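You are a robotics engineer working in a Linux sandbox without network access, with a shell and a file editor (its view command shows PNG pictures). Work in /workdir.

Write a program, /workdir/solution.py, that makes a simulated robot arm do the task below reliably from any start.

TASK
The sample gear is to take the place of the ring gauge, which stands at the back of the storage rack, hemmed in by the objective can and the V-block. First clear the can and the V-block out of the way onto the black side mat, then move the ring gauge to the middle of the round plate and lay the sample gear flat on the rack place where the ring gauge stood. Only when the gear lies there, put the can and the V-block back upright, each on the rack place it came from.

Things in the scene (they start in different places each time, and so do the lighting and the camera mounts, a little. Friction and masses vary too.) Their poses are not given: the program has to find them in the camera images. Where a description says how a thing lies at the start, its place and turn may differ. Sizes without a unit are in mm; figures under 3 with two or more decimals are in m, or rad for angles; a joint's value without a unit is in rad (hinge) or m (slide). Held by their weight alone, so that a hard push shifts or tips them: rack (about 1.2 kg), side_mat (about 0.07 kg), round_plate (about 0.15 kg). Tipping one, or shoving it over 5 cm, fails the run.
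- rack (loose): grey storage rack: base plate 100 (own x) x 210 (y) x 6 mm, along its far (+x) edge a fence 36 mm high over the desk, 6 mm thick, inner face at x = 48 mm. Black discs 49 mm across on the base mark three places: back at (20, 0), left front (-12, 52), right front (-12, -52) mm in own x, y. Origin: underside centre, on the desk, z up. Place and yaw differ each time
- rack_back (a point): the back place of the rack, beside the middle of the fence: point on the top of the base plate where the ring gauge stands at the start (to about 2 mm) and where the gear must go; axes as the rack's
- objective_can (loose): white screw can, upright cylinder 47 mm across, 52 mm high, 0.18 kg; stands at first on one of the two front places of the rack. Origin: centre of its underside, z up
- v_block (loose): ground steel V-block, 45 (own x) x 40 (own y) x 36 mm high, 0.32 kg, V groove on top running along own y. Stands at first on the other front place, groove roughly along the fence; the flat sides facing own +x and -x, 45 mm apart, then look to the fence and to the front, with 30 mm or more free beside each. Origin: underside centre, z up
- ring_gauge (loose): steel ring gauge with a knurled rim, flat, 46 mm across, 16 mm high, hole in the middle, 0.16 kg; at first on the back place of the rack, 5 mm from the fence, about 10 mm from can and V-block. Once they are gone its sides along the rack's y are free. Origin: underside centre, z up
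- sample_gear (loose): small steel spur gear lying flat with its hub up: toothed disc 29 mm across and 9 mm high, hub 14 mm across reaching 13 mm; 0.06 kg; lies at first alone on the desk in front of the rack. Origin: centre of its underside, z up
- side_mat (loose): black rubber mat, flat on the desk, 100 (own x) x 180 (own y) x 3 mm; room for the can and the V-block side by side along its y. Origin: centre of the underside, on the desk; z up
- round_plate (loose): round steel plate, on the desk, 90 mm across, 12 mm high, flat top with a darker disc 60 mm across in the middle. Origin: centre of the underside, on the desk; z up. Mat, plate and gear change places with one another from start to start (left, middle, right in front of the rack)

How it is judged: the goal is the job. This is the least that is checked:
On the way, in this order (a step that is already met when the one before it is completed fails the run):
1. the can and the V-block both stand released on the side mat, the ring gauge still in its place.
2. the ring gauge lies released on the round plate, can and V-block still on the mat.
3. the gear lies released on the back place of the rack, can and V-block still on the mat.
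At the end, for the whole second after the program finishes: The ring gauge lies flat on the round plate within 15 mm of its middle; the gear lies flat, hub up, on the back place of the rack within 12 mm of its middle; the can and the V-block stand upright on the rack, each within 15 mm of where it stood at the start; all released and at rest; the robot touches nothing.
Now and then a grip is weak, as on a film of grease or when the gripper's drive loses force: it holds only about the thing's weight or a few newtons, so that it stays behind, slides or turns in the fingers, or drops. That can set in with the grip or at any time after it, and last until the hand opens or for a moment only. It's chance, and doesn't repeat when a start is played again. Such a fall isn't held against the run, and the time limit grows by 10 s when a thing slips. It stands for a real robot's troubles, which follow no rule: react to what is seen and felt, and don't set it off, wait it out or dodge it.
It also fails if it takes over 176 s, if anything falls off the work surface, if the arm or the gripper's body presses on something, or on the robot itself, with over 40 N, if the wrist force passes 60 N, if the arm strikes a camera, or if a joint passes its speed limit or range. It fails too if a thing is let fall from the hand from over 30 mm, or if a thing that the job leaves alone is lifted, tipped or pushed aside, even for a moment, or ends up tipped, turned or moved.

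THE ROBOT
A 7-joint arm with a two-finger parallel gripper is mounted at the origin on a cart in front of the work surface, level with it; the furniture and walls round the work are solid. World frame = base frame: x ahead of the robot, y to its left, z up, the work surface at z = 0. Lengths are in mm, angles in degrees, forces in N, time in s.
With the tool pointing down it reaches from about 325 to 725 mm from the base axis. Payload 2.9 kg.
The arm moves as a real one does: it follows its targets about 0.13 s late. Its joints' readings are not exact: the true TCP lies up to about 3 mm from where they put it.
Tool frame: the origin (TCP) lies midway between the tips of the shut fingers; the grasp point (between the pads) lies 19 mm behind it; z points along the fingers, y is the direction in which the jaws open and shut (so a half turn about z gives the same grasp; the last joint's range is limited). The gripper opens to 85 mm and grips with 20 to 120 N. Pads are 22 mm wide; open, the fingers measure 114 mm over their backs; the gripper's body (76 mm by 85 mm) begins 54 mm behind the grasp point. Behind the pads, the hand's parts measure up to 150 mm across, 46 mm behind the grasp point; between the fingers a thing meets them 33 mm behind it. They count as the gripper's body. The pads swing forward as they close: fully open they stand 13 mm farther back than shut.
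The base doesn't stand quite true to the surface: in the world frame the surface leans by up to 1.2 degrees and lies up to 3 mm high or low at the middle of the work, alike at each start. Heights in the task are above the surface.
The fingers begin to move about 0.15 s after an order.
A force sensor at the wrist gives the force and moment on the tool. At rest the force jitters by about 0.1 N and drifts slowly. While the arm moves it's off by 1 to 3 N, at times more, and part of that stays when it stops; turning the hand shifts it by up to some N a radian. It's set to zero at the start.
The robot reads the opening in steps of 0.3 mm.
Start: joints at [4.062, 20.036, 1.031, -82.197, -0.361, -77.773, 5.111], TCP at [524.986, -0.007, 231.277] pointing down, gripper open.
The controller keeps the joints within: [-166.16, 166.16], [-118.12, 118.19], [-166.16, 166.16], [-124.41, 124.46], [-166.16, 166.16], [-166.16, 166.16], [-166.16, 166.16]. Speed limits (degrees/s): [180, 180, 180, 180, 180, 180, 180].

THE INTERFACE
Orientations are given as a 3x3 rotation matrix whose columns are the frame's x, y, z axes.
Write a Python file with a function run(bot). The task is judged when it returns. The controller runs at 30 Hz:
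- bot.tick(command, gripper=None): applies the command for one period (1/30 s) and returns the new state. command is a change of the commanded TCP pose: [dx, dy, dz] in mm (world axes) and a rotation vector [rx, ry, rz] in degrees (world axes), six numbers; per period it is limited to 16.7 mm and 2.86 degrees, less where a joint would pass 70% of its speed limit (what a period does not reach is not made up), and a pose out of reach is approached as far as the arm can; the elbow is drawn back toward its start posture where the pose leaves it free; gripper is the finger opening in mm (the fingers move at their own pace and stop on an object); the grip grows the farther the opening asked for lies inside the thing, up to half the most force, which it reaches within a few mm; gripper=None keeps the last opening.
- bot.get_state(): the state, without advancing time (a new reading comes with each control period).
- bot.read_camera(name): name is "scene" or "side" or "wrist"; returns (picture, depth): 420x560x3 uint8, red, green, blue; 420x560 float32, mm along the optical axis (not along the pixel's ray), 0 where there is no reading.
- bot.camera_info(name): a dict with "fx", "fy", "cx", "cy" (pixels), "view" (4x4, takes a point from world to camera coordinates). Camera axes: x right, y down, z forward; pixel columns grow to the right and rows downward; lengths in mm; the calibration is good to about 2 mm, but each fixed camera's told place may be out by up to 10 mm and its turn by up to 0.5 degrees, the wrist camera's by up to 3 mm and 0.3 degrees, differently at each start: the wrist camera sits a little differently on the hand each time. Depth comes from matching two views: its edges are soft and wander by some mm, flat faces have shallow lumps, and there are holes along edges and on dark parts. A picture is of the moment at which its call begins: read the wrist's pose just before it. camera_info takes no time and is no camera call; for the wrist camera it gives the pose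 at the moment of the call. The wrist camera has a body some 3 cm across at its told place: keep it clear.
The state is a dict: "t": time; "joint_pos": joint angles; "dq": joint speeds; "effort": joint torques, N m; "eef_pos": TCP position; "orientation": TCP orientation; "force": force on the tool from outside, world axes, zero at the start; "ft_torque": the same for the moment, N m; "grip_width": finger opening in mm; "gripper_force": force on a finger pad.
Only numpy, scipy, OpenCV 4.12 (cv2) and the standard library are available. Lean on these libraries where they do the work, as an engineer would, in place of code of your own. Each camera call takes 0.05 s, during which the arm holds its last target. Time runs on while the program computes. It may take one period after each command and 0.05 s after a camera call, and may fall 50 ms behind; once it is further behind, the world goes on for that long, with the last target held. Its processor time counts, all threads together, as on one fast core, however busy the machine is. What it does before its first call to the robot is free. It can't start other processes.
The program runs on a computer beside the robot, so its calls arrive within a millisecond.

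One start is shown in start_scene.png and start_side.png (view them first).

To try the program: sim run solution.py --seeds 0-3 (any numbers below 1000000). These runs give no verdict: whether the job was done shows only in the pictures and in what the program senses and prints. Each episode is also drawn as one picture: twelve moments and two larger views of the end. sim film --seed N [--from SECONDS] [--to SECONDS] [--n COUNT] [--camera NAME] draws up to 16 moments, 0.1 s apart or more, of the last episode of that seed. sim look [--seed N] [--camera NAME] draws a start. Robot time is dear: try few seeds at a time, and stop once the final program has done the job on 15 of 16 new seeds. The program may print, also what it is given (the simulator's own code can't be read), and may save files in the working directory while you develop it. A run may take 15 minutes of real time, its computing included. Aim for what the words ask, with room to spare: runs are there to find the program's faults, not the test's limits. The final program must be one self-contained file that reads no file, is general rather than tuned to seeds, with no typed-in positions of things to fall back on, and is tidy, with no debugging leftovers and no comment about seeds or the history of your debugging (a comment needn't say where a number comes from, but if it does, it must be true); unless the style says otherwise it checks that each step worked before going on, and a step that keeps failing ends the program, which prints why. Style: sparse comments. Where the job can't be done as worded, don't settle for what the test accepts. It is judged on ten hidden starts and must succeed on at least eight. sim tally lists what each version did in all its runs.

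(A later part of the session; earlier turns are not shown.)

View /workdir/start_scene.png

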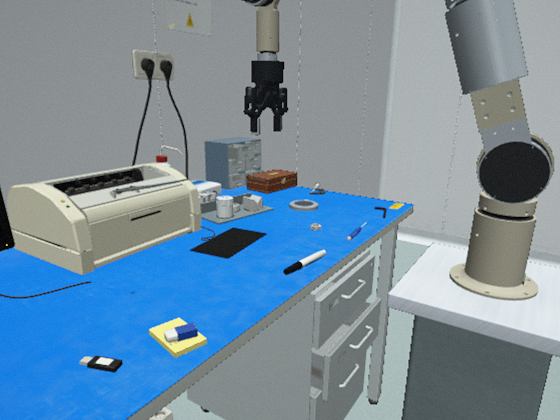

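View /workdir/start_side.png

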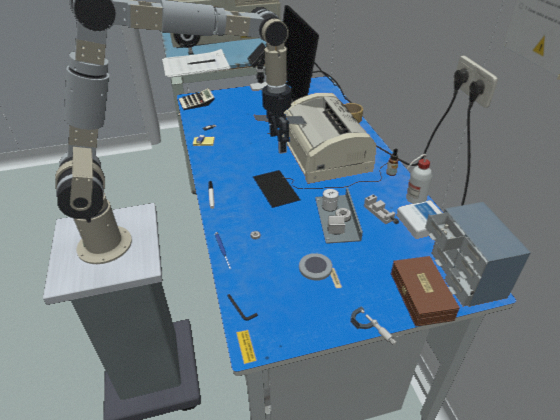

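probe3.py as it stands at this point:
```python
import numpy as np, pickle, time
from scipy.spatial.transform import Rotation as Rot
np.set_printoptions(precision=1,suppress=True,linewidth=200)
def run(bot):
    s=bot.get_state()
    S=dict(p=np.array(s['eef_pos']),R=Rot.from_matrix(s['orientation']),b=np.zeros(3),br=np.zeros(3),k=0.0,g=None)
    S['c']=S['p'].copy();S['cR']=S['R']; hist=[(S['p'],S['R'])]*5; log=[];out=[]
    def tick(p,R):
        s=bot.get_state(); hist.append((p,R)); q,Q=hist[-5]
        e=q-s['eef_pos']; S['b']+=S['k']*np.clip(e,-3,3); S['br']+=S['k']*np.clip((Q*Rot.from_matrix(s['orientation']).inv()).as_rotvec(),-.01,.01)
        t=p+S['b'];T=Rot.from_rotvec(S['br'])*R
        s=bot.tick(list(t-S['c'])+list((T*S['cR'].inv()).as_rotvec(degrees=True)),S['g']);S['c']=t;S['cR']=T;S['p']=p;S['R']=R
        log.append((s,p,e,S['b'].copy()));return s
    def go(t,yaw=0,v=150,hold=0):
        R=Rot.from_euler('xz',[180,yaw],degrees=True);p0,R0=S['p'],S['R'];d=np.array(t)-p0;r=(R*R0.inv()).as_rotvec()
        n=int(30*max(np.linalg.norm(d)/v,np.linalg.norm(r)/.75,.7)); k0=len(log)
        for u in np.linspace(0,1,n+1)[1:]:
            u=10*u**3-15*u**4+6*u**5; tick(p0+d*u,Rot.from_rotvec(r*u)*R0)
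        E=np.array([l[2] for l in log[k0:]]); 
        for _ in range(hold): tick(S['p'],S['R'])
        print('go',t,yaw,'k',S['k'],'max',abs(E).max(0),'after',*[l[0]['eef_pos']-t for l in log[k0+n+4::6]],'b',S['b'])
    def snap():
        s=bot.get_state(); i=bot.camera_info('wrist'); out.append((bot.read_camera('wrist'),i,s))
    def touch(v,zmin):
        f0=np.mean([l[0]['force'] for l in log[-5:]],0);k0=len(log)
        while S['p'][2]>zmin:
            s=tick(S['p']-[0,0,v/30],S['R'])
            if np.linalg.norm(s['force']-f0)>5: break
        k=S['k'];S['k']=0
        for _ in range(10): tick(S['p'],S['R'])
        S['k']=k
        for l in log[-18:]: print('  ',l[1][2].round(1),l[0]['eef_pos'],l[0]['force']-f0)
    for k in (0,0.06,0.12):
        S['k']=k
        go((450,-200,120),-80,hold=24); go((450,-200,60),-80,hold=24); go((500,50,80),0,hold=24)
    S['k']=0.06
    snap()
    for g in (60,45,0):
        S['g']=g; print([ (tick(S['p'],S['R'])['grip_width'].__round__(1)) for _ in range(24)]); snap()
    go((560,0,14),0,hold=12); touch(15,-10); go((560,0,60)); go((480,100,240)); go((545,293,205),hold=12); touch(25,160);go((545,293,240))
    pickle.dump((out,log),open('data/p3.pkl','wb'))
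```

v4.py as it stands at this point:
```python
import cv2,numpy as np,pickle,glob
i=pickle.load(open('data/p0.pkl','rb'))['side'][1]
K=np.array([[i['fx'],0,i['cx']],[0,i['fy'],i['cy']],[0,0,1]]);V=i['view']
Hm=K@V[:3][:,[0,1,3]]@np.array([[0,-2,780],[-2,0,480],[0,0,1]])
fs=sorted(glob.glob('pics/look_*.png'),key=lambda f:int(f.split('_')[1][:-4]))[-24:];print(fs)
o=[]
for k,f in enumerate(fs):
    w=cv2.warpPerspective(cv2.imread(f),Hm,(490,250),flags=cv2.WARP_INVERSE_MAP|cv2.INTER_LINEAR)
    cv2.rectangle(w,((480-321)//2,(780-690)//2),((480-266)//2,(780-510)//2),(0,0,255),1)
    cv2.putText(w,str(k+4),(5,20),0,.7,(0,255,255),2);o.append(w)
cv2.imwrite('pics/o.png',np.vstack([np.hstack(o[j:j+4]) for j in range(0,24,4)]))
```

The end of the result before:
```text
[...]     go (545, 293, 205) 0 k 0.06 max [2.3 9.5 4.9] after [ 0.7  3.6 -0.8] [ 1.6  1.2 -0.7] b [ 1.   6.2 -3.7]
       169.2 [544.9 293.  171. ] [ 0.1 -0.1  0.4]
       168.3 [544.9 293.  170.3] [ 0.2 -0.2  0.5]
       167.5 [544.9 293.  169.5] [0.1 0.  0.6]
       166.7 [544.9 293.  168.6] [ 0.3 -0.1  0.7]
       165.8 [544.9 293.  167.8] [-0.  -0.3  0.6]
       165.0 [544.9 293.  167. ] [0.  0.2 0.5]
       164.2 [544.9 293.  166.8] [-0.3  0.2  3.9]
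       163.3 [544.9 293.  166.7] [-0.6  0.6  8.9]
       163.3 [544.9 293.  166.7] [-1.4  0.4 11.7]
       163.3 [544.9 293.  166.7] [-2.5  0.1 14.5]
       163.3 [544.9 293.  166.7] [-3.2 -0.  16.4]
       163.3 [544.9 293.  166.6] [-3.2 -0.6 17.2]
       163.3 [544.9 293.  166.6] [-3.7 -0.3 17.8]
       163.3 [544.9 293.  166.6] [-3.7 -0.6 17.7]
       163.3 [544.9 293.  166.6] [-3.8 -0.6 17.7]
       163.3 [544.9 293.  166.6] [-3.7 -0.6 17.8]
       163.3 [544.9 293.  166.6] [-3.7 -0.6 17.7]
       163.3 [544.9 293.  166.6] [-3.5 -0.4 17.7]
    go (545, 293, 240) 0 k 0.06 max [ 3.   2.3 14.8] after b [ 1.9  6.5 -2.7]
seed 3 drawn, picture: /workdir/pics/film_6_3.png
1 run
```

```bash
cd /workdir; python3 - <<'E'
s=open('probe3.py').read()
s=s[:s.index("    def touch")].replace("def go(t,yaw=0,v=150,hold=0):","def go(t,yaw=0,v=150,hold=0,lean=(0,0)):").replace("R=Rot.from_euler('xz',[180,yaw],degrees=True);","R=Rot.from_euler('xy',lean,degrees=True)*Rot.from_euler('xz',[180,yaw],degrees=True);")
s+='''    def touch(t,v=35):
        f0=np.mean([l[0]['force'] for l in log[-5:]],0);p0=S['p'].copy();d=np.array(t)-p0;n=int(np.linalg.norm(d)/v*30)
        for i in range(n):
            s=tick(p0+d*(i+1)/n,S['R'])
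            if np.linalg.norm(s['force']-f0)>4.5: break
        print('TOUCH',t,s['eef_pos'],s['force']-f0,s['ft_torque']*1000)
        for _ in range(4): tick(S['p']-d/np.linalg.norm(d)*2.5,S['R'])
    S['k']=0.06;S['g']=0
    go((540,205,200),-90,hold=6);touch((540,205,25),60);go(S['p']+0.01,-90,hold=6);touch((540,270,S['p'][2]))
    go((540,190,S['p'][2]),-90);go((420,190,30),-90);go((430,293,25),-90,hold=6);touch((520,293,25))
    go((420,293,25),-90);go((440,293,25),-90,lean=(0,-30),hold=6);touch((590,293,25));go((440,293,25),-90,lean=(0,-30))
'''
open('probe4.py','w').write(s)
E
sim run probe4.py --seeds 3 | grep -v "go ("
cat > v5.py <<'E'
import pickle,cv2,numpy as np
out,log=pickle.load(open('data/p3.pkl','rb'));o=[]
for (im,d),i,s in out:
    E=np.eye(4);E[:3,:3]=s['orientation'];E[:3,3]=s['eef_pos'];T=np.linalg.inv(E)@np.linalg.inv(i['view']);v,u=np.mgrid[:420,:560]
    P=np.dstack([(u-i['cx'])/i['fx']*d,(v-i['cy'])/i['fy']*d,d])@T[:3,:3].T+T[:3,3]
    k=np.ones((5,5),np.uint8); m=(d>0)&(P[...,2]<20)&(cv2.dilate(d,k)-cv2.erode(np.where(d>0,d,9999).astype(np.float32),k)<8)
    Q=P[m];g=np.zeros((420,560,3),np.uint8)
    c=cv2.applyColorMap(np.clip(Q[:,0]*5+50,0,255).astype(np.uint8),cv2.COLORMAP_TURBO)[:,0]
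    g[np.clip((Q[:,2]*3+360).astype(int),0,419),np.clip((Q[:,1]*3+280).astype(int),0,559)]=c
    g[360%30::30]|=60;g[:,280%30::30]|=60;g[360]=255;g[:,280]=255
    o.append(np.vstack([im[...,::-1],g]))
cv2.imwrite('pics/o.png',np.hstack(o))
E
python3 v5.py
```

View /workdir/pics/o.png

```text
seed 3: ran (18.57 s)
  peaks (forces smoothed over 0.04 s; joint_speed as a share of its limit): {'wrist_N': 12.11, 'joint_speed': 0.6}
  printed:
    TOUCH (540, 205, 25) [540. 205.  31.] [ 0.1 -0.2 -0. ] [19.2 15.3  7.7]
    go [540. 205.  35.] -90 k 0.06 max [2.7 1.3 8.6] after [1.  0.5 0.9] b [ 1.3  6.2 -2.4]
    TOUCH (540, 270, np.float64(35.01)) [539.3 232.1  34. ] [-0.9 -4.3  1. ] [-166.4   68.4   10.6]
    TOUCH (520, 293, 25) [483.1 292.4  24.8] [-7.1 -0.5  1.6] [  1.4 304.4  -6.3]
    TOUCH (590, 293, 25) [554.6 292.9  24.9] [-4.9 -0.3 -0.1] [-10.5 519.6  14.6]
seed 3 drawn, picture: /workdir/pics/film_7_3.png
1 run
```

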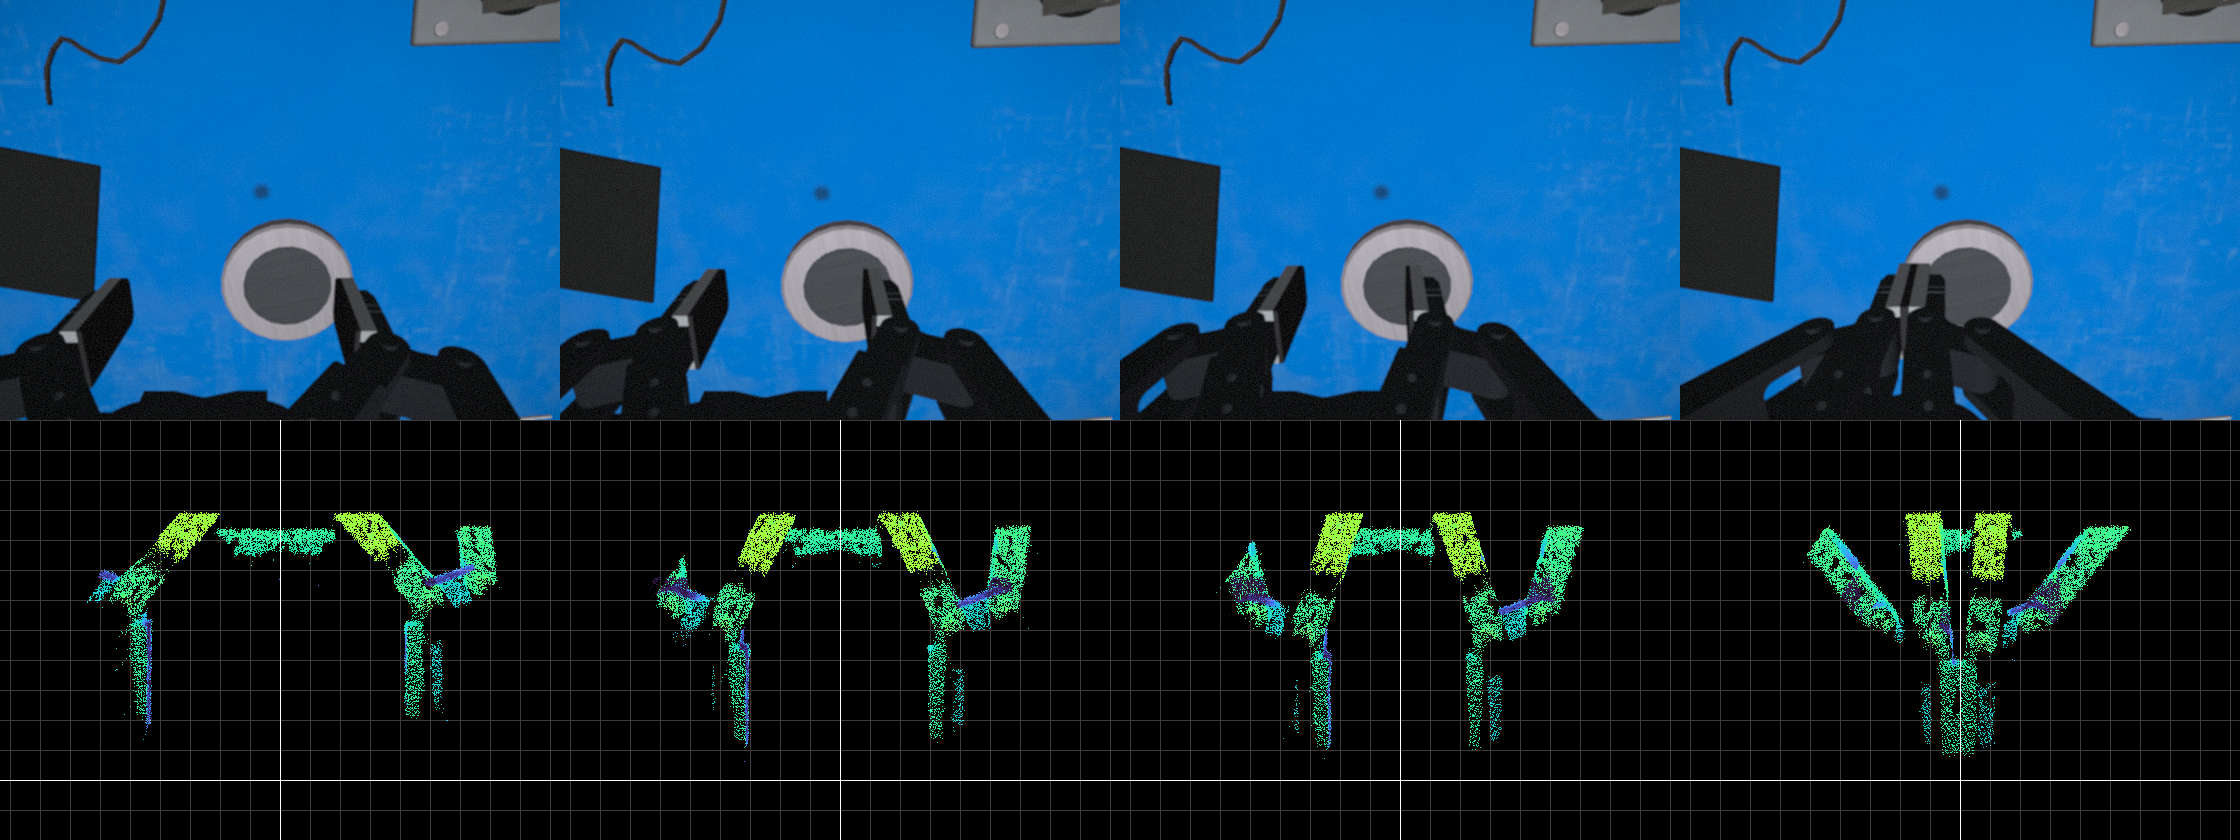

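```bash
cd /workdir; cat > fk.py <<'E'
import pickle,glob,numpy as np
from scipy.spatial.transform import Rotation as R
S=[l[0] for l in pickle.load(open('data/p3.pkl','rb'))[1]]+pickle.load(open(glob.glob('data/p2_*')[0],'rb'))[1]
A=[];b=[]
for s in S[::5]:
    q=s['joint_pos']; r2=R.from_euler('ZY',q[:2],degrees=True); r4=r2*R.from_euler('ZY',[q[2],-q[3]],degrees=True)
    A.append(np.c_[[0,0,1],r2.apply([0,0,1]),r4.apply([0,0,1]),s['orientation'][:,2]]);b.append(s['eef_pos'])
A=np.vstack(A);b=np.hstack(b);x=np.linalg.lstsq(A,b,rcond=None)[0];print(x,(A@x-b).std())
E
python3 fk.py
```

```text
[232.31908442 430.61878807 381.64218588 324.68751072] 22.932509694413653
```

```bash
cd /workdir; cat > fk.py <<'E'
import pickle,glob,numpy as np,itertools
from scipy.spatial.transform import Rotation as R
S=[l[0] for l in pickle.load(open('data/p3.pkl','rb'))[1]]+pickle.load(open(glob.glob('data/p2_*')[0],'rb'))[1]
for s1,s3 in itertools.product((1,-1),(1,-1)):
  A=[];b=[]
  for s in S[::5]:
    q=s['joint_pos']; r2=R.from_euler('ZY',[s1*q[0],q[1]],degrees=True); r4=r2*R.from_euler('ZY',[s3*q[2],-q[3]],degrees=True)
    A.append(np.c_[[0,0,1],r2.as_matrix(),r4.as_matrix()[:,[0,2]],s['orientation'][:,2]]);b.append(s['eef_pos'])
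  A=np.vstack(A);b=np.hstack(b);x=np.linalg.lstsq(A,b,rcond=None)[0];print(s1,s3,x.round(1),(A@x-b).std())
E
python3 fk.py
```

```text
1 1 [175.7  -1.2 -43.3 438.9  12.4 385.8 263.3] 8.231406669362588
1 -1 [197.  214.7 -48.  440.2  21.1 165.7 278.6] 48.39785383335903
-1 1 [ 644.  -323.1   10.5  186.6 -254.3  616.7  776.7] 133.81781131606562
-1 -1 [1008.9  468.6    4.6  134.6 -376.7 -245.1 1226.7] 152.44924984846446
```

```bash
cd /workdir; cat > solution.py <<'E'
"""Puts the sample gear in the ring gauge's place on the storage rack.

Lengths are in mm and angles in degrees, in a frame that lies on the desk.
A hand pose is (x, y, z, yaw, lean); lean turns the hand about the axis of its jaws.
"""
from collections import deque
from dataclasses import dataclass, replace

import cv2
import numpy as np
from scipy import ndimage
from scipy.spatial.transform import Rotation

RATE = 30
LAG_TICKS = 4
MM_PER_DEGREE = 3.0
TOOL_LENGTH = 265
WRIST_REACH = (360, 735)
YAW_RANGE = 135

SURVEY_POSES = [(500, 170, 320, 0, -12), (500, -30, 320, 0, -12), (480, -260, 320, 0, -12)]
HOVER = 80
CARRY_GAP = 11
JAW_GAP = 22
ATTEMPTS = 5

CELL = 4
GRID_ORIGIN = np.array([180, -600, 0])
GRID_SHAPE = (170, 270, 66)
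LOW, OVERHEAD = 15, 100

RACK_SIZE, RACK_TOP = (100, 210), 6
FENCE_SIZE, FENCE_TOP, FENCE_X = (6, 210), 36, 51
MAT_SIZE, MAT_TOP = (100, 180), 3
PLATE_WIDTH, PLATE_TOP = 90, 12


class Failure(Exception):
    """The job can't go on."""


class Setback(Exception):
    """An attempt went wrong and may be repeated."""


@dataclass
class Spot:
    xy: np.ndarray
    z: float
    yaw: float = 0.0


@dataclass(eq=False)
class Thing:
    name: str
    size: tuple
    height: float
    relief: float  # how far its upward faces reach below its top
    tip: float  # height of the fingertips over its underside when gripped
    spot: Spot = None

    @property
    def round(self):
        return self.size[0] == self.size[1]

    @property
    def opening(self):
        return self.size[0] + JAW_GAP


@dataclass
class Patch:
    xy: np.ndarray
    size: np.ndarray  # long side, short side
    yaw: float  # of the long side
    points: np.ndarray


def wrap(angle, period=360):
    return (angle + period / 2) % period - period / 2


def heading(yaw):
    return np.array([np.cos(np.radians(yaw)), np.sin(np.radians(yaw))])


def to_local(xy, spot):
    return (xy - spot.xy) @ np.column_stack([heading(spot.yaw), heading(spot.yaw + 90)])


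def from_local(x, y, spot):
    return spot.xy + x * heading(spot.yaw) + y * heading(spot.yaw + 90)


def attitude(poses):
    angles = np.stack([np.full(np.shape(poses)[:-1], 180), poses[..., 4], poses[..., 3]], -1)
    return Rotation.from_euler("xyz", angles, degrees=True)


def at_height(pose, z):
    return np.r_[pose[:2], z, pose[3:]]


def backed_off(pose, z):
    """The pose drawn back along the fingers up to height z."""
    axis = attitude(pose).apply([0, 0, 1])
    return np.r_[pose[:3] + axis * (z - pose[2]) / axis[2], pose[3:]]


def tip_setback(opening):
    return 13 * (opening / 85) ** 2.6


# ---------------------------------------------------------------- arm

class Arm:
    def __init__(self, bot):
        self.bot = bot
        self.state = bot.get_state()
        self.frame, self.origin = Rotation.identity(), np.zeros(3)
        self.pose = np.r_[self.state["eef_pos"], 0.0, 0.0]
        self.sent = np.array(self.state["eef_pos"]), Rotation.from_matrix(self.state["orientation"])
        self.trim, self.turn_trim = np.zeros(3), np.zeros(3)
        self.opening = 85
        self.forces = deque([np.array(self.state["force"])], maxlen=4)

    @property
    def position(self):
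        return self.frame.inv().apply(self.state["eef_pos"] - self.origin)

    @property
    def width(self):
        return self.state["grip_width"]

    def set_frame(self, frame, origin):
        point = self.frame.apply(self.pose[:3]) + self.origin
        self.frame, self.origin = frame, origin
        self.pose[:3] = frame.inv().apply(point - origin)

    def tick(self, pose):
        self.pose = np.array(pose, float)
        point = self.frame.apply(self.pose[:3] + self.trim) + self.origin
        turn = Rotation.from_rotvec(self.turn_trim) * self.frame * attitude(self.pose)
        step = np.r_[point - self.sent[0], (turn * self.sent[1].inv()).as_rotvec(degrees=True)]
        self.sent = point, turn
        self.state = self.bot.tick(step, self.opening)
        self.forces.append(np.array(self.state["force"]))

    def wait(self, ticks):
        for _ in range(ticks):
            self.tick(self.pose)

    def settle(self, tolerance=1.5):
        """Waits for the arm to arrive, trimming out its steady error."""
        self.wait(LAG_TICKS)
        calm = 0
        for _ in range(RATE):
            error = self.pose[:3] - self.position
            turn = self.frame * attitude(self.pose) * Rotation.from_matrix(self.state["orientation"]).inv()
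            self.trim += 0.05 * np.clip(error, -4, 4)
            self.turn_trim += 0.05 * np.clip(turn.as_rotvec(), -0.01, 0.01)
            self.wait(1)
            calm = calm + 1 if np.linalg.norm(error) < tolerance else 0
            if calm == 4:
                return

    def follow(self, path, speed, ramp=0.6, watch=None):
        """Runs along a list of poses; backs up and raises Setback on meeting resistance."""
        path = np.vstack([self.pose, path])
        steps = np.diff(path, axis=0) * [1, 1, 1, MM_PER_DEGREE, MM_PER_DEGREE]
        arc = np.r_[0, np.cumsum(np.linalg.norm(steps, axis=1) + 1e-6)]
        pace = np.convolve(np.ones(int(arc[-1] / speed * RATE) + 1), np.hanning(int(ramp * RATE) + 2)[1:-1])
        along = np.cumsum(pace) / pace.sum() * arc[-1]
        poses = np.column_stack([np.interp(along, arc, column) for column in path.T])
        rest = np.mean(self.forces, axis=0)
        for i, pose in enumerate(poses):
            self.tick(pose)
            if np.linalg.norm(self.forces[-1] - rest) > 14:
                for earlier in poses[max(i - 12, 0):i][::-1]:
                    self.tick(earlier)
                raise Setback("the hand met something")
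            if watch and i % 4 == 3:
                watch()

    def touch_down(self, expected_z, speed=18):
        """Sinks until the hand or its load rests on something; tells whether it does."""
        rest = np.mean(self.forces, axis=0)[2]
        while self.pose[2] > expected_z - 9:
            self.tick(self.pose - [0, 0, speed / RATE, 0, 0])
            threshold = 4 if self.position[2] < expected_z + 5 else 8
            if self.forces[-1][2] - rest > threshold:
                self.tick(at_height(self.pose, self.position[2]))
                return True
        return False

    def set_opening(self, opening):
        self.opening = opening
        self.wait(6)
        widths = deque([self.width], maxlen=4)
        for _ in range(2 * RATE):
            self.wait(1)
            widths.append(self.width)
            if len(widths) == 4 and np.ptp(widths) < 0.4:
                return

    def snapshot(self):
        info = self.bot.camera_info("wrist")
        return (info, *self.bot.read_camera("wrist"))


# ---------------------------------------------------------------- seeing

class View:
    """A wrist picture as points, with heights taken over the desk seen in it."""

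    def __init__(self, arm, shot=None):
        info, colour, self.depth = shot or arm.snapshot()
        camera = np.linalg.inv(info["view"])
        to_desk = arm.frame.inv().as_matrix()
        rows, columns = np.indices(self.depth.shape)
        rays = np.dstack([(columns - info["cx"]) / info["fx"], (rows - info["cy"]) / info["fy"],
                          np.ones(self.depth.shape)])
        self.rays = rays @ (to_desk @ camera[:3, :3]).T
        self.eye = to_desk @ (camera[:3, 3] - arm.origin)
        self.colour = cv2.blur(colour, (3, 3)).astype(np.float32)

        depth = cv2.medianBlur(self.depth, 3)
        self.points = self.eye + self.rays * depth[..., None]
        x, y, z = np.moveaxis(self.points, -1, 0)
        self.valid = depth > 0
        kernel = np.ones((3, 3), np.uint8)
        step = cv2.morphologyEx(z.astype(np.float32), cv2.MORPH_GRADIENT, kernel)
        self.smooth = self.valid & (step < 2 + depth / 80)
        self.on_hand = cv2.dilate((self.valid & (depth < 175)).astype(np.uint8), kernel, iterations=6) > 0

        near = (self.valid & (np.abs(z) < 15))[::4, ::4]
        points, colours = self.points[::4, ::4][near], self.colour[::4, ::4][near]
        if len(points) < 500:
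            raise Setback("the desk is not in view")
        self.desk_colour = np.median(colours, axis=0)
        self.desk_points = points[self.desk_coloured(colours)]
        self.plane = fit_plane(self.desk_points)
        z -= self.plane[0] * x + self.plane[1] * y + self.plane[2]

    def desk_coloured(self, colours):
        return np.linalg.norm(colours - self.desk_colour, axis=-1) < 0.3 * np.linalg.norm(self.desk_colour)

    def desk_height(self, xy):
        return self.plane @ np.r_[xy, 1]

    def band(self, low, high):
        return self.smooth & (self.points[..., 2] > low) & (self.points[..., 2] < high)

    def find(self, mask, size, slack, points=None):
        """The patch of the mask that is nearest to the given size, or None."""
        points = self.points if points is None else points
        mask = cv2.morphologyEx(mask.astype(np.uint8), cv2.MORPH_OPEN, np.ones((2, 2), np.uint8))
        count, labels, stats, _ = cv2.connectedComponentsWithStats(ndimage.binary_closing(mask).astype(np.uint8))
        best, best_error = None, slack
        for label in range(1, count):
            if stats[label, cv2.CC_STAT_AREA] < 100:
                continue
            inside = points[(labels == label) & (mask > 0)]
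            centre, sides, angle = cv2.minAreaRect(inside[:, :2].astype(np.float32))
            patch = Patch(np.array(centre), np.sort(sides)[::-1], angle + 90 * (sides[1] > sides[0]), inside)
            error = np.abs(patch.size - np.sort(size)[::-1]).max()
            if error < best_error:
                best, best_error = patch, error
        return best

    def find_mat(self):
        z = self.points[..., 2]
        dark = self.colour.max(axis=-1) < 0.65 * self.desk_colour.max()
        mask = dark & ~self.desk_coloured(self.colour) & ~self.on_hand & (~self.valid | (np.abs(z - 2) < 2.8))
        mask = ndimage.binary_opening(ndimage.binary_closing(mask), iterations=3)
        reach = (MAT_TOP + self.desk_height(self.eye[:2]) - self.eye[2]) / self.rays[..., 2]
        patch = self.find(mask, MAT_SIZE, 12, self.eye + self.rays * reach[..., None])
        return patch and Spot(patch.xy, MAT_TOP, wrap(patch.yaw + 90, 180))

    def find_plate(self):
        patch = self.find(self.band(PLATE_TOP - 3.5, PLATE_TOP + 4), (PLATE_WIDTH, PLATE_WIDTH), 8)
        return patch and Spot(patch.xy, PLATE_TOP)

    def find_rack(self):
        fence = self.find(self.band(FENCE_TOP - 10, FENCE_TOP + 5), FENCE_SIZE, 14)
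        if fence is None:
            return None
        yaw = wrap(fence.yaw + 90, 180)
        return Spot(fence.xy - FENCE_X * heading(yaw), RACK_TOP, yaw)

    def find_thing(self, thing, lowest, highest, allowed=True):
        """Where the thing stands, with its underside between the two heights, or None."""
        mask = self.band(lowest + thing.height - thing.relief - 3.5, highest + thing.height + 4) & allowed
        patch = self.find(mask, thing.size, 8)
        if patch is None:
            return None
        z = patch.points[:, 2]
        top = np.percentile(z, 90) if thing.relief else np.median(z)
        yaw = 0.0
        if not thing.round:
            ridges = patch.points[z > top - thing.relief / 3, :2] - patch.xy
            sides = [patch.yaw, patch.yaw + 90]
            yaw = min(sides, key=lambda side: np.abs(ridges @ heading(side)).mean())
        return Spot(patch.xy, top - thing.height, yaw)


def fit_plane(points):
    terms = np.column_stack([points[:, :2], np.ones(len(points))])
    keep = np.ones(len(points), bool)
    for limit in (6, 3, 2, 1.5, 1.5):
        plane = np.linalg.lstsq(terms[keep], points[keep, 2], rcond=None)[0]
        keep = np.abs(points[:, 2] - terms @ plane) < limit
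    return plane


class GripWatch:
    """Tells when a gripped thing moves in the fingers, from the depth of its top."""

    def __init__(self, arm, thing):
        view = View(arm)
        top = thing.spot.z + thing.height
        near = np.linalg.norm(view.points[..., :2] - thing.spot.xy, axis=-1) < min(thing.size) / 2 - 3
        self.pixels = view.band(top - thing.relief - 3, top + 4) & near & (view.depth > 0)
        if self.pixels.sum() < 200:
            raise Setback("it is not between the fingers")
        self.arm, self.width, self.depth = arm, arm.width, view.depth[self.pixels]

    def __call__(self):
        if abs(self.arm.width - self.width) > 4:
            raise Setback("it left the fingers")
        depth = self.arm.snapshot()[2][self.pixels]
        shift = np.abs(depth - self.depth)[depth > 0]
        if len(shift) < len(depth) / 4 or np.percentile(shift, 70) > 3:
            raise Setback("it slid in the fingers")


# ---------------------------------------------------------------- map and planning

def cells(points):
    """Grid indices of points given as (x, y) or (x, y, z)."""
    n = points.shape[-1]
    index = np.rint((points - GRID_ORIGIN[:n]) / CELL).astype(int)
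    return tuple(np.clip(index[..., i], 0, GRID_SHAPE[i] - 1) for i in range(n))


CELL_XY = np.moveaxis(np.indices(GRID_SHAPE[:2]), 0, -1) * CELL + GRID_ORIGIN[:2]


def footprint(spot, size, is_round=False, margin=0):
    local = to_local(CELL_XY, spot)
    if is_round:
        return np.linalg.norm(local, axis=-1) < size[0] / 2 + margin
    return (np.abs(local) < np.array(size) / 2 + margin).all(axis=-1)


def hand_spheres(opening):
    """The hand as spheres (x, y, z, radius) in the tool frame; all but the fingers are padded."""
    half, back = opening / 2, tip_setback(opening)
    fingers = [(x, side * (half + 7), -back - z, 7) for z in (7, 24, 41) for side in (-1, 1) for x in (-5, 5)]
    links = [(0, side * y, -z, 22) for side in (-1, 1) for y, z in ((half + 15, back + 68), (48, 100))]
    body = [(0, 0, -z, 46) for z in (115, 140, 165)] + [(0, 0, -z, 36) for z in (195, 225, 255)]
    camera = [(78, 16, -143, 24), (55, 10, -150, 22)]
    return np.array(fingers + links + body + camera, float)


def load_spheres(thing, grasp):
    """The gripped thing as spheres in the tool frame."""
    radius = thing.size[0] / 2 - 6 if thing.round else np.hypot(*thing.size) / 2 - 8
    centres = np.array([np.r_[radius * heading(a), z - thing.tip]
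                        for a in range(0, 360, 45) for z in {6, max(thing.height - 6, 6)}])
    return np.column_stack([attitude(grasp).inv().apply(centres), np.full(len(centres), 6)])


def reachable(poses):
    wrist = poses[..., :2] + TOOL_LENGTH * np.sin(np.radians(poses[..., 4:])) * np.moveaxis(heading(poses[..., 3]), 0, -1)
    radius = np.linalg.norm(wrist, axis=-1)
    bearing = np.degrees(np.arctan2(wrist[..., 1], wrist[..., 0]))
    return (radius > WRIST_REACH[0]) & (radius < WRIST_REACH[1]) & (np.abs(poses[..., 3] - bearing) < YAW_RANGE)


class Space:
    """Free space among everything but the thing being moved."""

    def __init__(self, heights, overhead):
        self.heights = heights
        self.floor = ndimage.maximum_filter(np.where(heights < LOW, heights, 0), 3)
        levels = np.arange(GRID_SHAPE[2]) * CELL
        solid = overhead | ((heights[..., None] >= LOW) & (levels <= heights[..., None]))
        self.distance = ndimage.distance_transform_edt(~solid, CELL).astype(np.float32) - CELL / 2

    def probe(self, poses, spheres):
        """Per pose: the spheres' clearance, and the highest floor under the low ones."""
        flat = poses.reshape(-1, 5)
        centres = (attitude(flat).as_matrix() @ spheres[:, :3].T).transpose(0, 2, 1) + flat[:, None, :3]
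        index = cells(centres)
        clearance = (self.distance[index] - spheres[:, 3]).min(axis=1)
        low = spheres[:, 2] > -20
        floor = self.floor[index[0][:, low], index[1][:, low]].max(axis=1)
        return clearance.reshape(poses.shape[:-1]), floor.reshape(poses.shape[:-1])

    def grip_options(self, thing, spot, lean):
        """Poses for gripping the thing at a spot, one per yaw, and their costs."""
        bearing = np.degrees(np.arctan2(spot.xy[1], spot.xy[0]))
        yaws = bearing + wrap(spot.yaw + np.arange(0, 360, 10 if thing.round else 90) - bearing)
        corner = 11 * abs(np.sin(np.radians(lean)))
        shift = -0.5 * corner * np.sign(lean)
        z = spot.z + thing.tip + corner
        poses = np.array([np.r_[spot.xy + shift * heading(yaw), z, yaw, lean] for yaw in yaws])
        ways = np.array([np.linspace(pose, backed_off(pose, HOVER), 8) for pose in poses])
        clearance, floor = self.probe(ways, hand_spheres(thing.opening))
        clearance = clearance.min(axis=1)
        cost = np.maximum(14 - clearance, 0) ** 2 + 40 * np.maximum(floor[:, 0] + 2 - spot.z - thing.tip, 0)
        return poses, np.where((clearance > 0) & reachable(ways).all(axis=1), cost, np.inf)

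    def plan_grip(self, thing, goal, yaw_now):
        """The best pair of poses for picking and placing, or None."""
        best, best_cost = None, np.inf
        for lean in (0, -12, 12, -22, 22, -32, 32):
            if best_cost <= 4 * abs(lean):
                break
            picks, pick_cost = self.grip_options(thing, thing.spot, lean)
            places, place_cost = self.grip_options(thing, goal, lean)
            turn = np.abs(picks[:, None, 3] - yaw_now) + 2 * np.abs(picks[:, None, 3] - places[:, 3])
            cost = pick_cost[:, None] + place_cost + 4 * abs(lean) + 0.08 * turn
            if not thing.round:
                cost[np.indices(cost.shape).sum(axis=0) % 2 == 1] = np.inf
            i, j = np.unravel_index(cost.argmin(), cost.shape)
            if cost[i, j] < best_cost:
                best, best_cost = (picks[i], places[j]), cost[i, j]
        return best

    def plan_route(self, start, goal, spheres):
        """The best of a fan of Bezier curves and the highest floor along it, or None."""
        u = np.linspace(0, 1, 48)[:, None]
        weights = np.hstack([(1 - u) ** 3, 3 * u * (1 - u) ** 2, 3 * u ** 2 * (1 - u), u ** 3])
        line = weights @ np.array([start, start, goal, goal])
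        ends = self.probe(np.array([start, goal]), spheres)[0]
        pulls = [np.zeros(2)] + [r * heading(a) for r in (110, 260) for a in range(0, 360, 30)]
        for fan in (pulls[:1], pulls):
            paths = np.repeat(line[None], len(fan) ** 2, axis=0)
            paths[..., :2] += weights[:, 1:3] @ np.array([(a, b) for a in fan for b in fan])
            clearance, floor = self.probe(paths, spheres)
            steps = np.linalg.norm(np.gradient(paths[..., :3], axis=1), axis=-1)
            gone = np.cumsum(steps, axis=1)
            needed = np.minimum(ends[0] - 3.5 + 0.1 * gone, ends[1] - 3.5 + 0.1 * (gone[:, -1:] - gone)).clip(max=8)
            skims = (floor > RACK_TOP + 2) & (paths[..., 2] < HOVER - 20)
            risk = (steps * ((np.maximum(22 - clearance, 0) / 6) ** 2 + 3 * skims)).sum(axis=1)
            fit = ((clearance >= needed) & (reachable(paths) | (np.minimum(gone, gone[:, -1:] - gone) < 20))).all(axis=1)
            k = np.where(fit, gone[:, -1] + risk, np.inf).argmin()
            if fit[k] and (risk[k] < 30 or len(fan) > 1):
                return paths[k], floor[k].max()
        return None


# ---------------------------------------------------------------- the job

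class Job:
    def __init__(self, bot):
        self.arm = Arm(bot)
        self.can = Thing("objective can", (47, 47), 52, 0, 14)
        self.block = Thing("V-block", (45, 40), 36, 13, 7)
        self.ring = Thing("ring gauge", (46, 46), 16, 0, 3)
        self.gear = Thing("sample gear", (29, 29), 13, 4, 1.5)
        self.things = (self.can, self.block, self.ring, self.gear)
        self.rack = self.mat = self.plate = None
        self.ground = np.zeros(GRID_SHAPE[:2])
        self.overhead = np.zeros(GRID_SHAPE, bool)

    def run(self):
        self.survey()
        homes = {thing: thing.spot for thing in self.things}
        blockers = (self.can, self.block)
        for thing, slot in self.mat_slots():
            self.move(thing, slot, 8)
        self.move(self.ring, self.plate, 6)
        self.move(self.gear, homes[self.ring], 5)
        for thing in reversed(blockers):
            self.move(thing, homes[thing], 6)
        self.look_over_rack()
        for thing, place in ((self.gear, self.ring), (self.can, self.can), (self.block, self.block)):
            self.move(thing, homes[place], 8)

    def survey(self):
        arm = self.arm
        shots = []
        for pose in SURVEY_POSES:
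            arm.follow([pose], 220)
            arm.settle()
            shots.append(arm.snapshot())
        plane = fit_plane(np.vstack([View(arm, shot).desk_points for shot in shots]))
        arm.set_frame(Rotation.align_vectors([[-plane[0], -plane[1], 1]], [[0, 0, 1]])[0], np.array([0, 0, plane[2]]))
        views = [View(arm, shot) for shot in shots]

        def best_seen(name, find):
            seen = [(abs(spot.xy[1] - view.eye[1]), spot) for view in views if (spot := find(view))]
            if not seen:
                raise Failure(f"the {name} is nowhere to be seen")
            return min(seen, key=lambda pair: pair[0])[1]

        self.rack = best_seen("rack", View.find_rack)
        self.mat = best_seen("side mat", View.find_mat)
        self.plate = best_seen("round plate", View.find_plate)
        self.gear.spot = best_seen(self.gear.name, lambda view: view.find_thing(self.gear, 0, 0))
        self.gear.spot.z = 0
        for view in views:
            points = view.points[view.smooth & ~view.on_hand]
            tall = points[:, 2] > OVERHEAD
            np.maximum.at(self.ground, cells(points[~tall, :2]), points[~tall, 2])
            for below in range(0, 16, CELL):
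                self.overhead[cells(points[tall] - [0, 0, below])] = True
        self.ground = ndimage.median_filter(self.ground, 3)
        self.ground[self.ground < 2.5] = 0
        self.ground[footprint(self.gear.spot, self.gear.size, True, 8)] = 0
        self.ground[footprint(self.rack, RACK_SIZE, margin=14)] = 0

        arm.follow([self.rack_view_pose()], 220)
        arm.settle()
        view = View(arm)
        self.rack = view.find_rack() or self.rack
        on_rack = footprint(self.rack, RACK_SIZE)[cells(view.points[..., :2])]
        for thing in (self.can, self.block, self.ring):
            thing.spot = view.find_thing(thing, RACK_TOP, RACK_TOP, on_rack)
            if thing.spot is None:
                raise Failure(f"the {thing.name} is not on the rack")
            thing.spot.z = RACK_TOP
        fence = replace(self.rack, xy=from_local(FENCE_X, 0, self.rack))
        self.ground[footprint(self.mat, MAT_SIZE)] = MAT_TOP
        self.ground[footprint(self.plate, (PLATE_WIDTH,), True)] = PLATE_TOP
        self.ground[footprint(self.rack, RACK_SIZE)] = RACK_TOP
        self.ground[footprint(fence, FENCE_SIZE)] = FENCE_TOP

    def rack_view_pose(self):
        return np.r_[from_local(-60, 0, self.rack), 150, self.rack.yaw, -8]

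    def look_over_rack(self):
        self.travel(self.rack_view_pose(), Space(self.heights(), self.overhead))
        view = View(self.arm)
        for thing in (self.can, self.block, self.gear):
            if not self.locate(thing, view):
                raise Failure(f"the {thing.name} does not stand on the rack")

    def mat_slots(self):
        """A slot each for can and block, as far as needed from what overhangs the mat."""
        free = ndimage.distance_transform_edt(~self.overhead.any(axis=2), CELL)

        def crowding(x, y):
            return max(75 - free[cells(from_local(x, y, self.mat))], 0)

        x, right, left = min(
            ((x, right, left) for x in (0, -14, 14) for right in (-45, -56, -25, -8) for left in (45, 56, 25, 8)
             if left - right > 60),
            key=lambda s: crowding(s[0], s[1]) + crowding(s[0], s[2]) + 0.2 * (abs(s[0]) + abs(s[1] + 45) + abs(s[2] - 45)))
        slots = [Spot(from_local(x, y, self.mat), MAT_TOP, self.mat.yaw) for y in (right, left)]
        pairs = zip(sorted((self.can, self.block), key=lambda thing: thing.spot.xy[1]), slots)
        return sorted(pairs, key=lambda pair: -np.linalg.norm(pair[1].xy - self.rack.xy))

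    def heights(self, without=None):
        heights = self.ground.copy()
        for thing in self.things:
            if thing is not without:
                heights[footprint(thing.spot, thing.size, thing.round)] = thing.spot.z + thing.height
        return heights

    def locate(self, thing, view):
        """Updates the thing's spot from a view; tells whether it was found."""
        index = cells(view.points[..., :2])
        unexplained = np.abs(view.points[..., 2] - self.heights(thing)[index]) > 4
        near = np.linalg.norm(view.points[..., :2] - thing.spot.xy, axis=-1) < 130
        spot = view.find_thing(thing, 0, PLATE_TOP, unexplained & near)
        if spot:
            thing.spot = spot
        return spot is not None

    def travel(self, pose, space):
        route = space.plan_route(self.arm.pose, pose, hand_spheres(self.arm.opening))
        if route is None:
            raise Failure("there is no free way for the hand")
        self.arm.follow(route[0], 220)
        self.arm.settle()

    def move(self, thing, goal, tolerance):
        """Brings the thing to the goal, going by where it is seen after every attempt."""
        space = None
        for attempt in range(ATTEMPTS + 1):
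            if np.linalg.norm(thing.spot.xy - goal.xy) < tolerance + attempt / 2 and abs(thing.spot.z - goal.z) < 3:
                return
            if attempt == ATTEMPTS:
                raise Failure(f"the {thing.name} did not reach its place in {ATTEMPTS} attempts")
            space = space or Space(self.heights(thing), self.overhead)
            try:
                self.transfer(thing, goal, space)
            except Setback as setback:
                print(f"{thing.name}: {setback}")
            self.let_go(thing)
            self.find_again(thing, space)

    def transfer(self, thing, goal, space):
        arm = self.arm
        grip = space.plan_grip(thing, goal, arm.pose[3])
        if grip is None:
            goal = self.resting_spot(thing, goal, space)
            grip = space.plan_grip(thing, goal, arm.pose[3])
        pick, place = grip
        arm.opening = thing.opening
        self.travel(backed_off(pick, HOVER), space)

        view, expected = View(arm), thing.spot
        if not self.locate(thing, view):
            raise Setback("it is not where it was")
        thing.spot.z = self.support(thing.spot)
        pick[:3] += np.r_[thing.spot.xy - expected.xy, thing.spot.z - expected.z + view.desk_height(thing.spot.xy)]
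        pick[3] += wrap(thing.spot.yaw - expected.yaw, 90)
        self.pick_up(thing, pick)
        self.carry(thing, place, goal, space)

    def support(self, spot):
        """The height of the level surface under a spot, or the measured one if none fits."""
        level = self.ground[cells(spot.xy)]
        return level if abs(level - spot.z) < 2.5 else spot.z

    def resting_spot(self, thing, goal, space):
        """A spot on the open desk for changing grip, when no one grip suits both ends."""
        free = ndimage.distance_transform_edt((space.heights == 0) & ~self.overhead.any(axis=2), CELL)
        options = CELL_XY[::5, ::5][free[::5, ::5] > 55]
        options = options[np.abs(np.linalg.norm(options, axis=1) - 520) < 60]
        detour = np.linalg.norm(options - goal.xy, axis=1) + np.linalg.norm(options - thing.spot.xy, axis=1)
        for xy in options[np.argsort(detour)[:12]]:
            spot = Spot(xy.astype(float), 0, goal.yaw)
            if space.plan_grip(thing, spot, 0) and space.plan_grip(replace(thing, spot=spot), goal, 0):
                return spot
        raise Failure(f"no grip on the {thing.name} leaves room for the hand")

    def pick_up(self, thing, pick):
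        arm = self.arm
        pick = pick - [0, 0, tip_setback(min(thing.size)), 0, 0]
        arm.follow([backed_off(pick, arm.pose[2]), backed_off(pick, pick[2] + 6)], 90, 0.5)
        if thing is self.gear:
            # Its disc is too thin to be gripped by sight alone: feel for the desk.
            swing = tip_setback(thing.opening) - tip_setback(thing.size[0])
            arm.wait(LAG_TICKS + 2)
            if not arm.touch_down(pick[2] - swing - thing.tip):
                raise Setback("the fingers did not find the desk")
            pick = at_height(arm.pose, arm.pose[2] + swing + thing.tip)
        arm.follow([pick], 30, 0.2)
        arm.settle(1.2)
        arm.set_opening(min(thing.size) - 10)
        if not min(thing.size) - 4 < arm.width < max(thing.size) + 3:
            raise Setback(f"the fingers closed to {arm.width:.0f} mm")

    def carry(self, thing, place, goal, space):
        """Carries the thing just above the desk, so that little happens if the grip fails."""
        arm = self.arm
        under = arm.position[2] - thing.spot.z
        spheres = np.vstack([hand_spheres(thing.opening), load_spheres(thing, arm.pose)])
        watch = GripWatch(arm, thing)
        level = max(thing.spot.z, goal.z) + CARRY_GAP
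        while True:
            route = space.plan_route(at_height(arm.pose, level + under), at_height(place, level + under), spheres)
            if route and route[1] + CARRY_GAP < level + 1:
                break
            level = route[1] + CARRY_GAP if route else level + 18
            if level > HOVER:
                raise Setback("there is no free way to carry it")

        start = thing.spot
        offset = to_local(start.xy, Spot(arm.pose[:2], 0, arm.pose[3]))
        try:
            arm.follow(route[0][:1], 50, 0.3)
            arm.settle(2.5)
            watch()
            arm.follow(route[0], 190, watch=watch)
            arm.settle()
            watch()
        finally:
            self.set_down(thing, from_local(*offset, Spot(arm.pose[:2], 0, arm.pose[3])), under, watch.width)

    def set_down(self, thing, xy, under, width):
        arm = self.arm
        thing.spot = Spot(xy, self.ground[cells(xy)], thing.spot.yaw)
        arm.wait(LAG_TICKS)
        if abs(arm.width - width) < 4:
            arm.touch_down(thing.spot.z + under, 22)

    def let_go(self, thing):
        arm = self.arm
        arm.set_opening(thing.opening)
        if arm.pose[2] < HOVER - 10:
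            arm.follow([backed_off(arm.pose, HOVER)], 110)
            arm.settle(3)

    def find_again(self, thing, space):
        arm = self.arm
        view = View(arm)
        if not self.locate(thing, view):
            self.travel(np.r_[thing.spot.xy - 30 * heading(arm.pose[3]), 130, arm.pose[3], 0], space)
            view = View(arm)
            if not self.locate(thing, view):
                raise Failure(f"the {thing.name} is lost or has fallen over")
        thing.spot.z = self.support(thing.spot)


def run(bot):
    try:
        Job(bot).run()
    except (Failure, Setback) as reason:
        print(f"stopped: {reason}")
    else:
        print("done")
E
cat > dev.py <<'E'
import sys,time,pickle,os,traceback
import numpy as np
np.set_printoptions(precision=1,suppress=True,linewidth=200)
S=type(sys)('S');sys.modules['S']=S
exec(compile(open('/workdir/solution.py').read(),'solution.py','exec'),S.__dict__)
HOOK=None
def run(bot):
    log=[];shots=[];ev=[]
    def say(*a): print('%.1f'%bot.get_state()['t'],*a)
    ot=S.Arm.tick
    def tick(self,p):
        ot(self,p); s=self.state; log.append(np.r_[s['t'],self.pose,self.position,s['force'],s['grip_width'],s['gripper_force'],s['joint_pos']])
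    S.Arm.tick=tick
    ov=S.View.__init__
    def vi(self,arm,shot=None):
        if shot is None or not any(shot is x[1] for x in shots):
            shot=shot or arm.snapshot(); shots.append((arm.state['t'],shot,arm.pose.copy()))
        ov(self,arm,shot)
    S.View.__init__=vi
    def wrapm(c,n,f):
        o=getattr(c,n)
        def w(self,*a,**k):
            r=o(self,*a,**k); f(self,r,*a); return r
        setattr(c,n,w)
    wrapm(S.Job,'survey',lambda j,r:say('rack',j.rack.xy,round(j.rack.yaw),'mat',j.mat.xy,round(j.mat.yaw),'plate',j.plate.xy,'gear',j.gear.spot.xy,'local',*[S.to_local(t.spot.xy,j.rack) for t in j.things[:3]],round(S.wrap(j.block.spot.yaw-j.rack.yaw,180))))
    wrapm(S.Job,'move',lambda j,r,t,g,tol:say('==',t.name,'err',t.spot.xy-g.xy,round(t.spot.z-g.z,1),round(S.wrap(t.spot.yaw-g.yaw,180)) if not t.round else ''))
    wrapm(S.Job,'pick_up',lambda j,r,t,p:say(' pick',t.name,j.arm.pose,j.arm.position-j.arm.pose[:3],'w',round(j.arm.width,1)))
    wrapm(S.Job,'set_down',lambda j,r,t,xy,u,w:say(' down',j.arm.pose,'dz',round(j.arm.position[2]-u-t.spot.z,1)))
    J=[];oi=S.Job.__init__
    def ji(self,b): oi(self,b);J.append(self)
    S.Job.__init__=ji
    if HOOK: HOOK(S,bot)
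    try: S.run(bot)
    except Exception: traceback.print_exc(file=sys.stdout)
    j=J[0];L=np.array(log);print('Fmax',np.linalg.norm(L[:,9:12],axis=1).max().round(1),'qmax',abs(L[:,14:]).max(0))
    tag='%d'%(time.time()*1000%1e8);print('tag',tag)
    pickle.dump(dict(log=L,shots=shots,frame=j.arm.frame,origin=j.arm.origin,ground=j.ground,overhead=j.overhead),open('/workdir/data/r%s.pkl'%tag,'wb'))
E
sim run dev.py --seeds 1
```

```text
seed 1: ran (87.45 s, 1.85 s of it while the program computed)
  peaks (forces smoothed over 0.04 s; joint_speed as a share of its limit): {'wrist_N': 14.58, 'joint_speed': 0.42}
  printed:
    9.9 rack [ 639.  -122.3] 10 mat [ 465.4 -262.7] 6 plate [480.8  66.4] gear [462.  298.4] local [-12.2  51.4] [-13.2 -51.8] [19.  -0.3] 0
    14.9  pick V-block [ 638.7 -181.7   13.5  100.4    0. ] [-0.7  0.8 -0.4] w 43.5
    19.7  down [ 469.8 -307.5   10.    95.6    0. ] dz -0.1
    21.6 == V-block err [-3.3 -2.6] 0.0 0
    27.9  pick objective can [619.2 -72.2  19.6 -10.    0. ] [ 0.5 -0.2  1.9] w 44.5
    33.0  down [ 461.  -217.9   18.3  -14.4    0. ] dz -0.2
    34.9 == objective can err [0.7 1.5] 0.0 
    39.5  pick ring gauge [ 657.7 -119.1    8.7   10.     0. ] [-0.6 -0.8  0.2] w 42.1
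    44.5  down [480.8  66.4  14.1  10.    0. ] dz -0.8
    46.4 == ring gauge err [1.1 2.3] 0.0 
    sample gear: the fingers closed to 24 mm
    sample gear: the fingers closed to 24 mm
    sample gear: the fingers closed to 24 mm
    sample gear: the fingers closed to 24 mm
    sample gear: the fingers closed to 21 mm
    stopped: the sample gear did not reach its place in 5 attempts
    Fmax 19.4 qmax [ 53.1  49.2  18.3 104.8  17.2  78.9 126.2]
    tag 22466798
seed 1 drawn, picture: /workdir/pics/film_8_1.png
1 run
```

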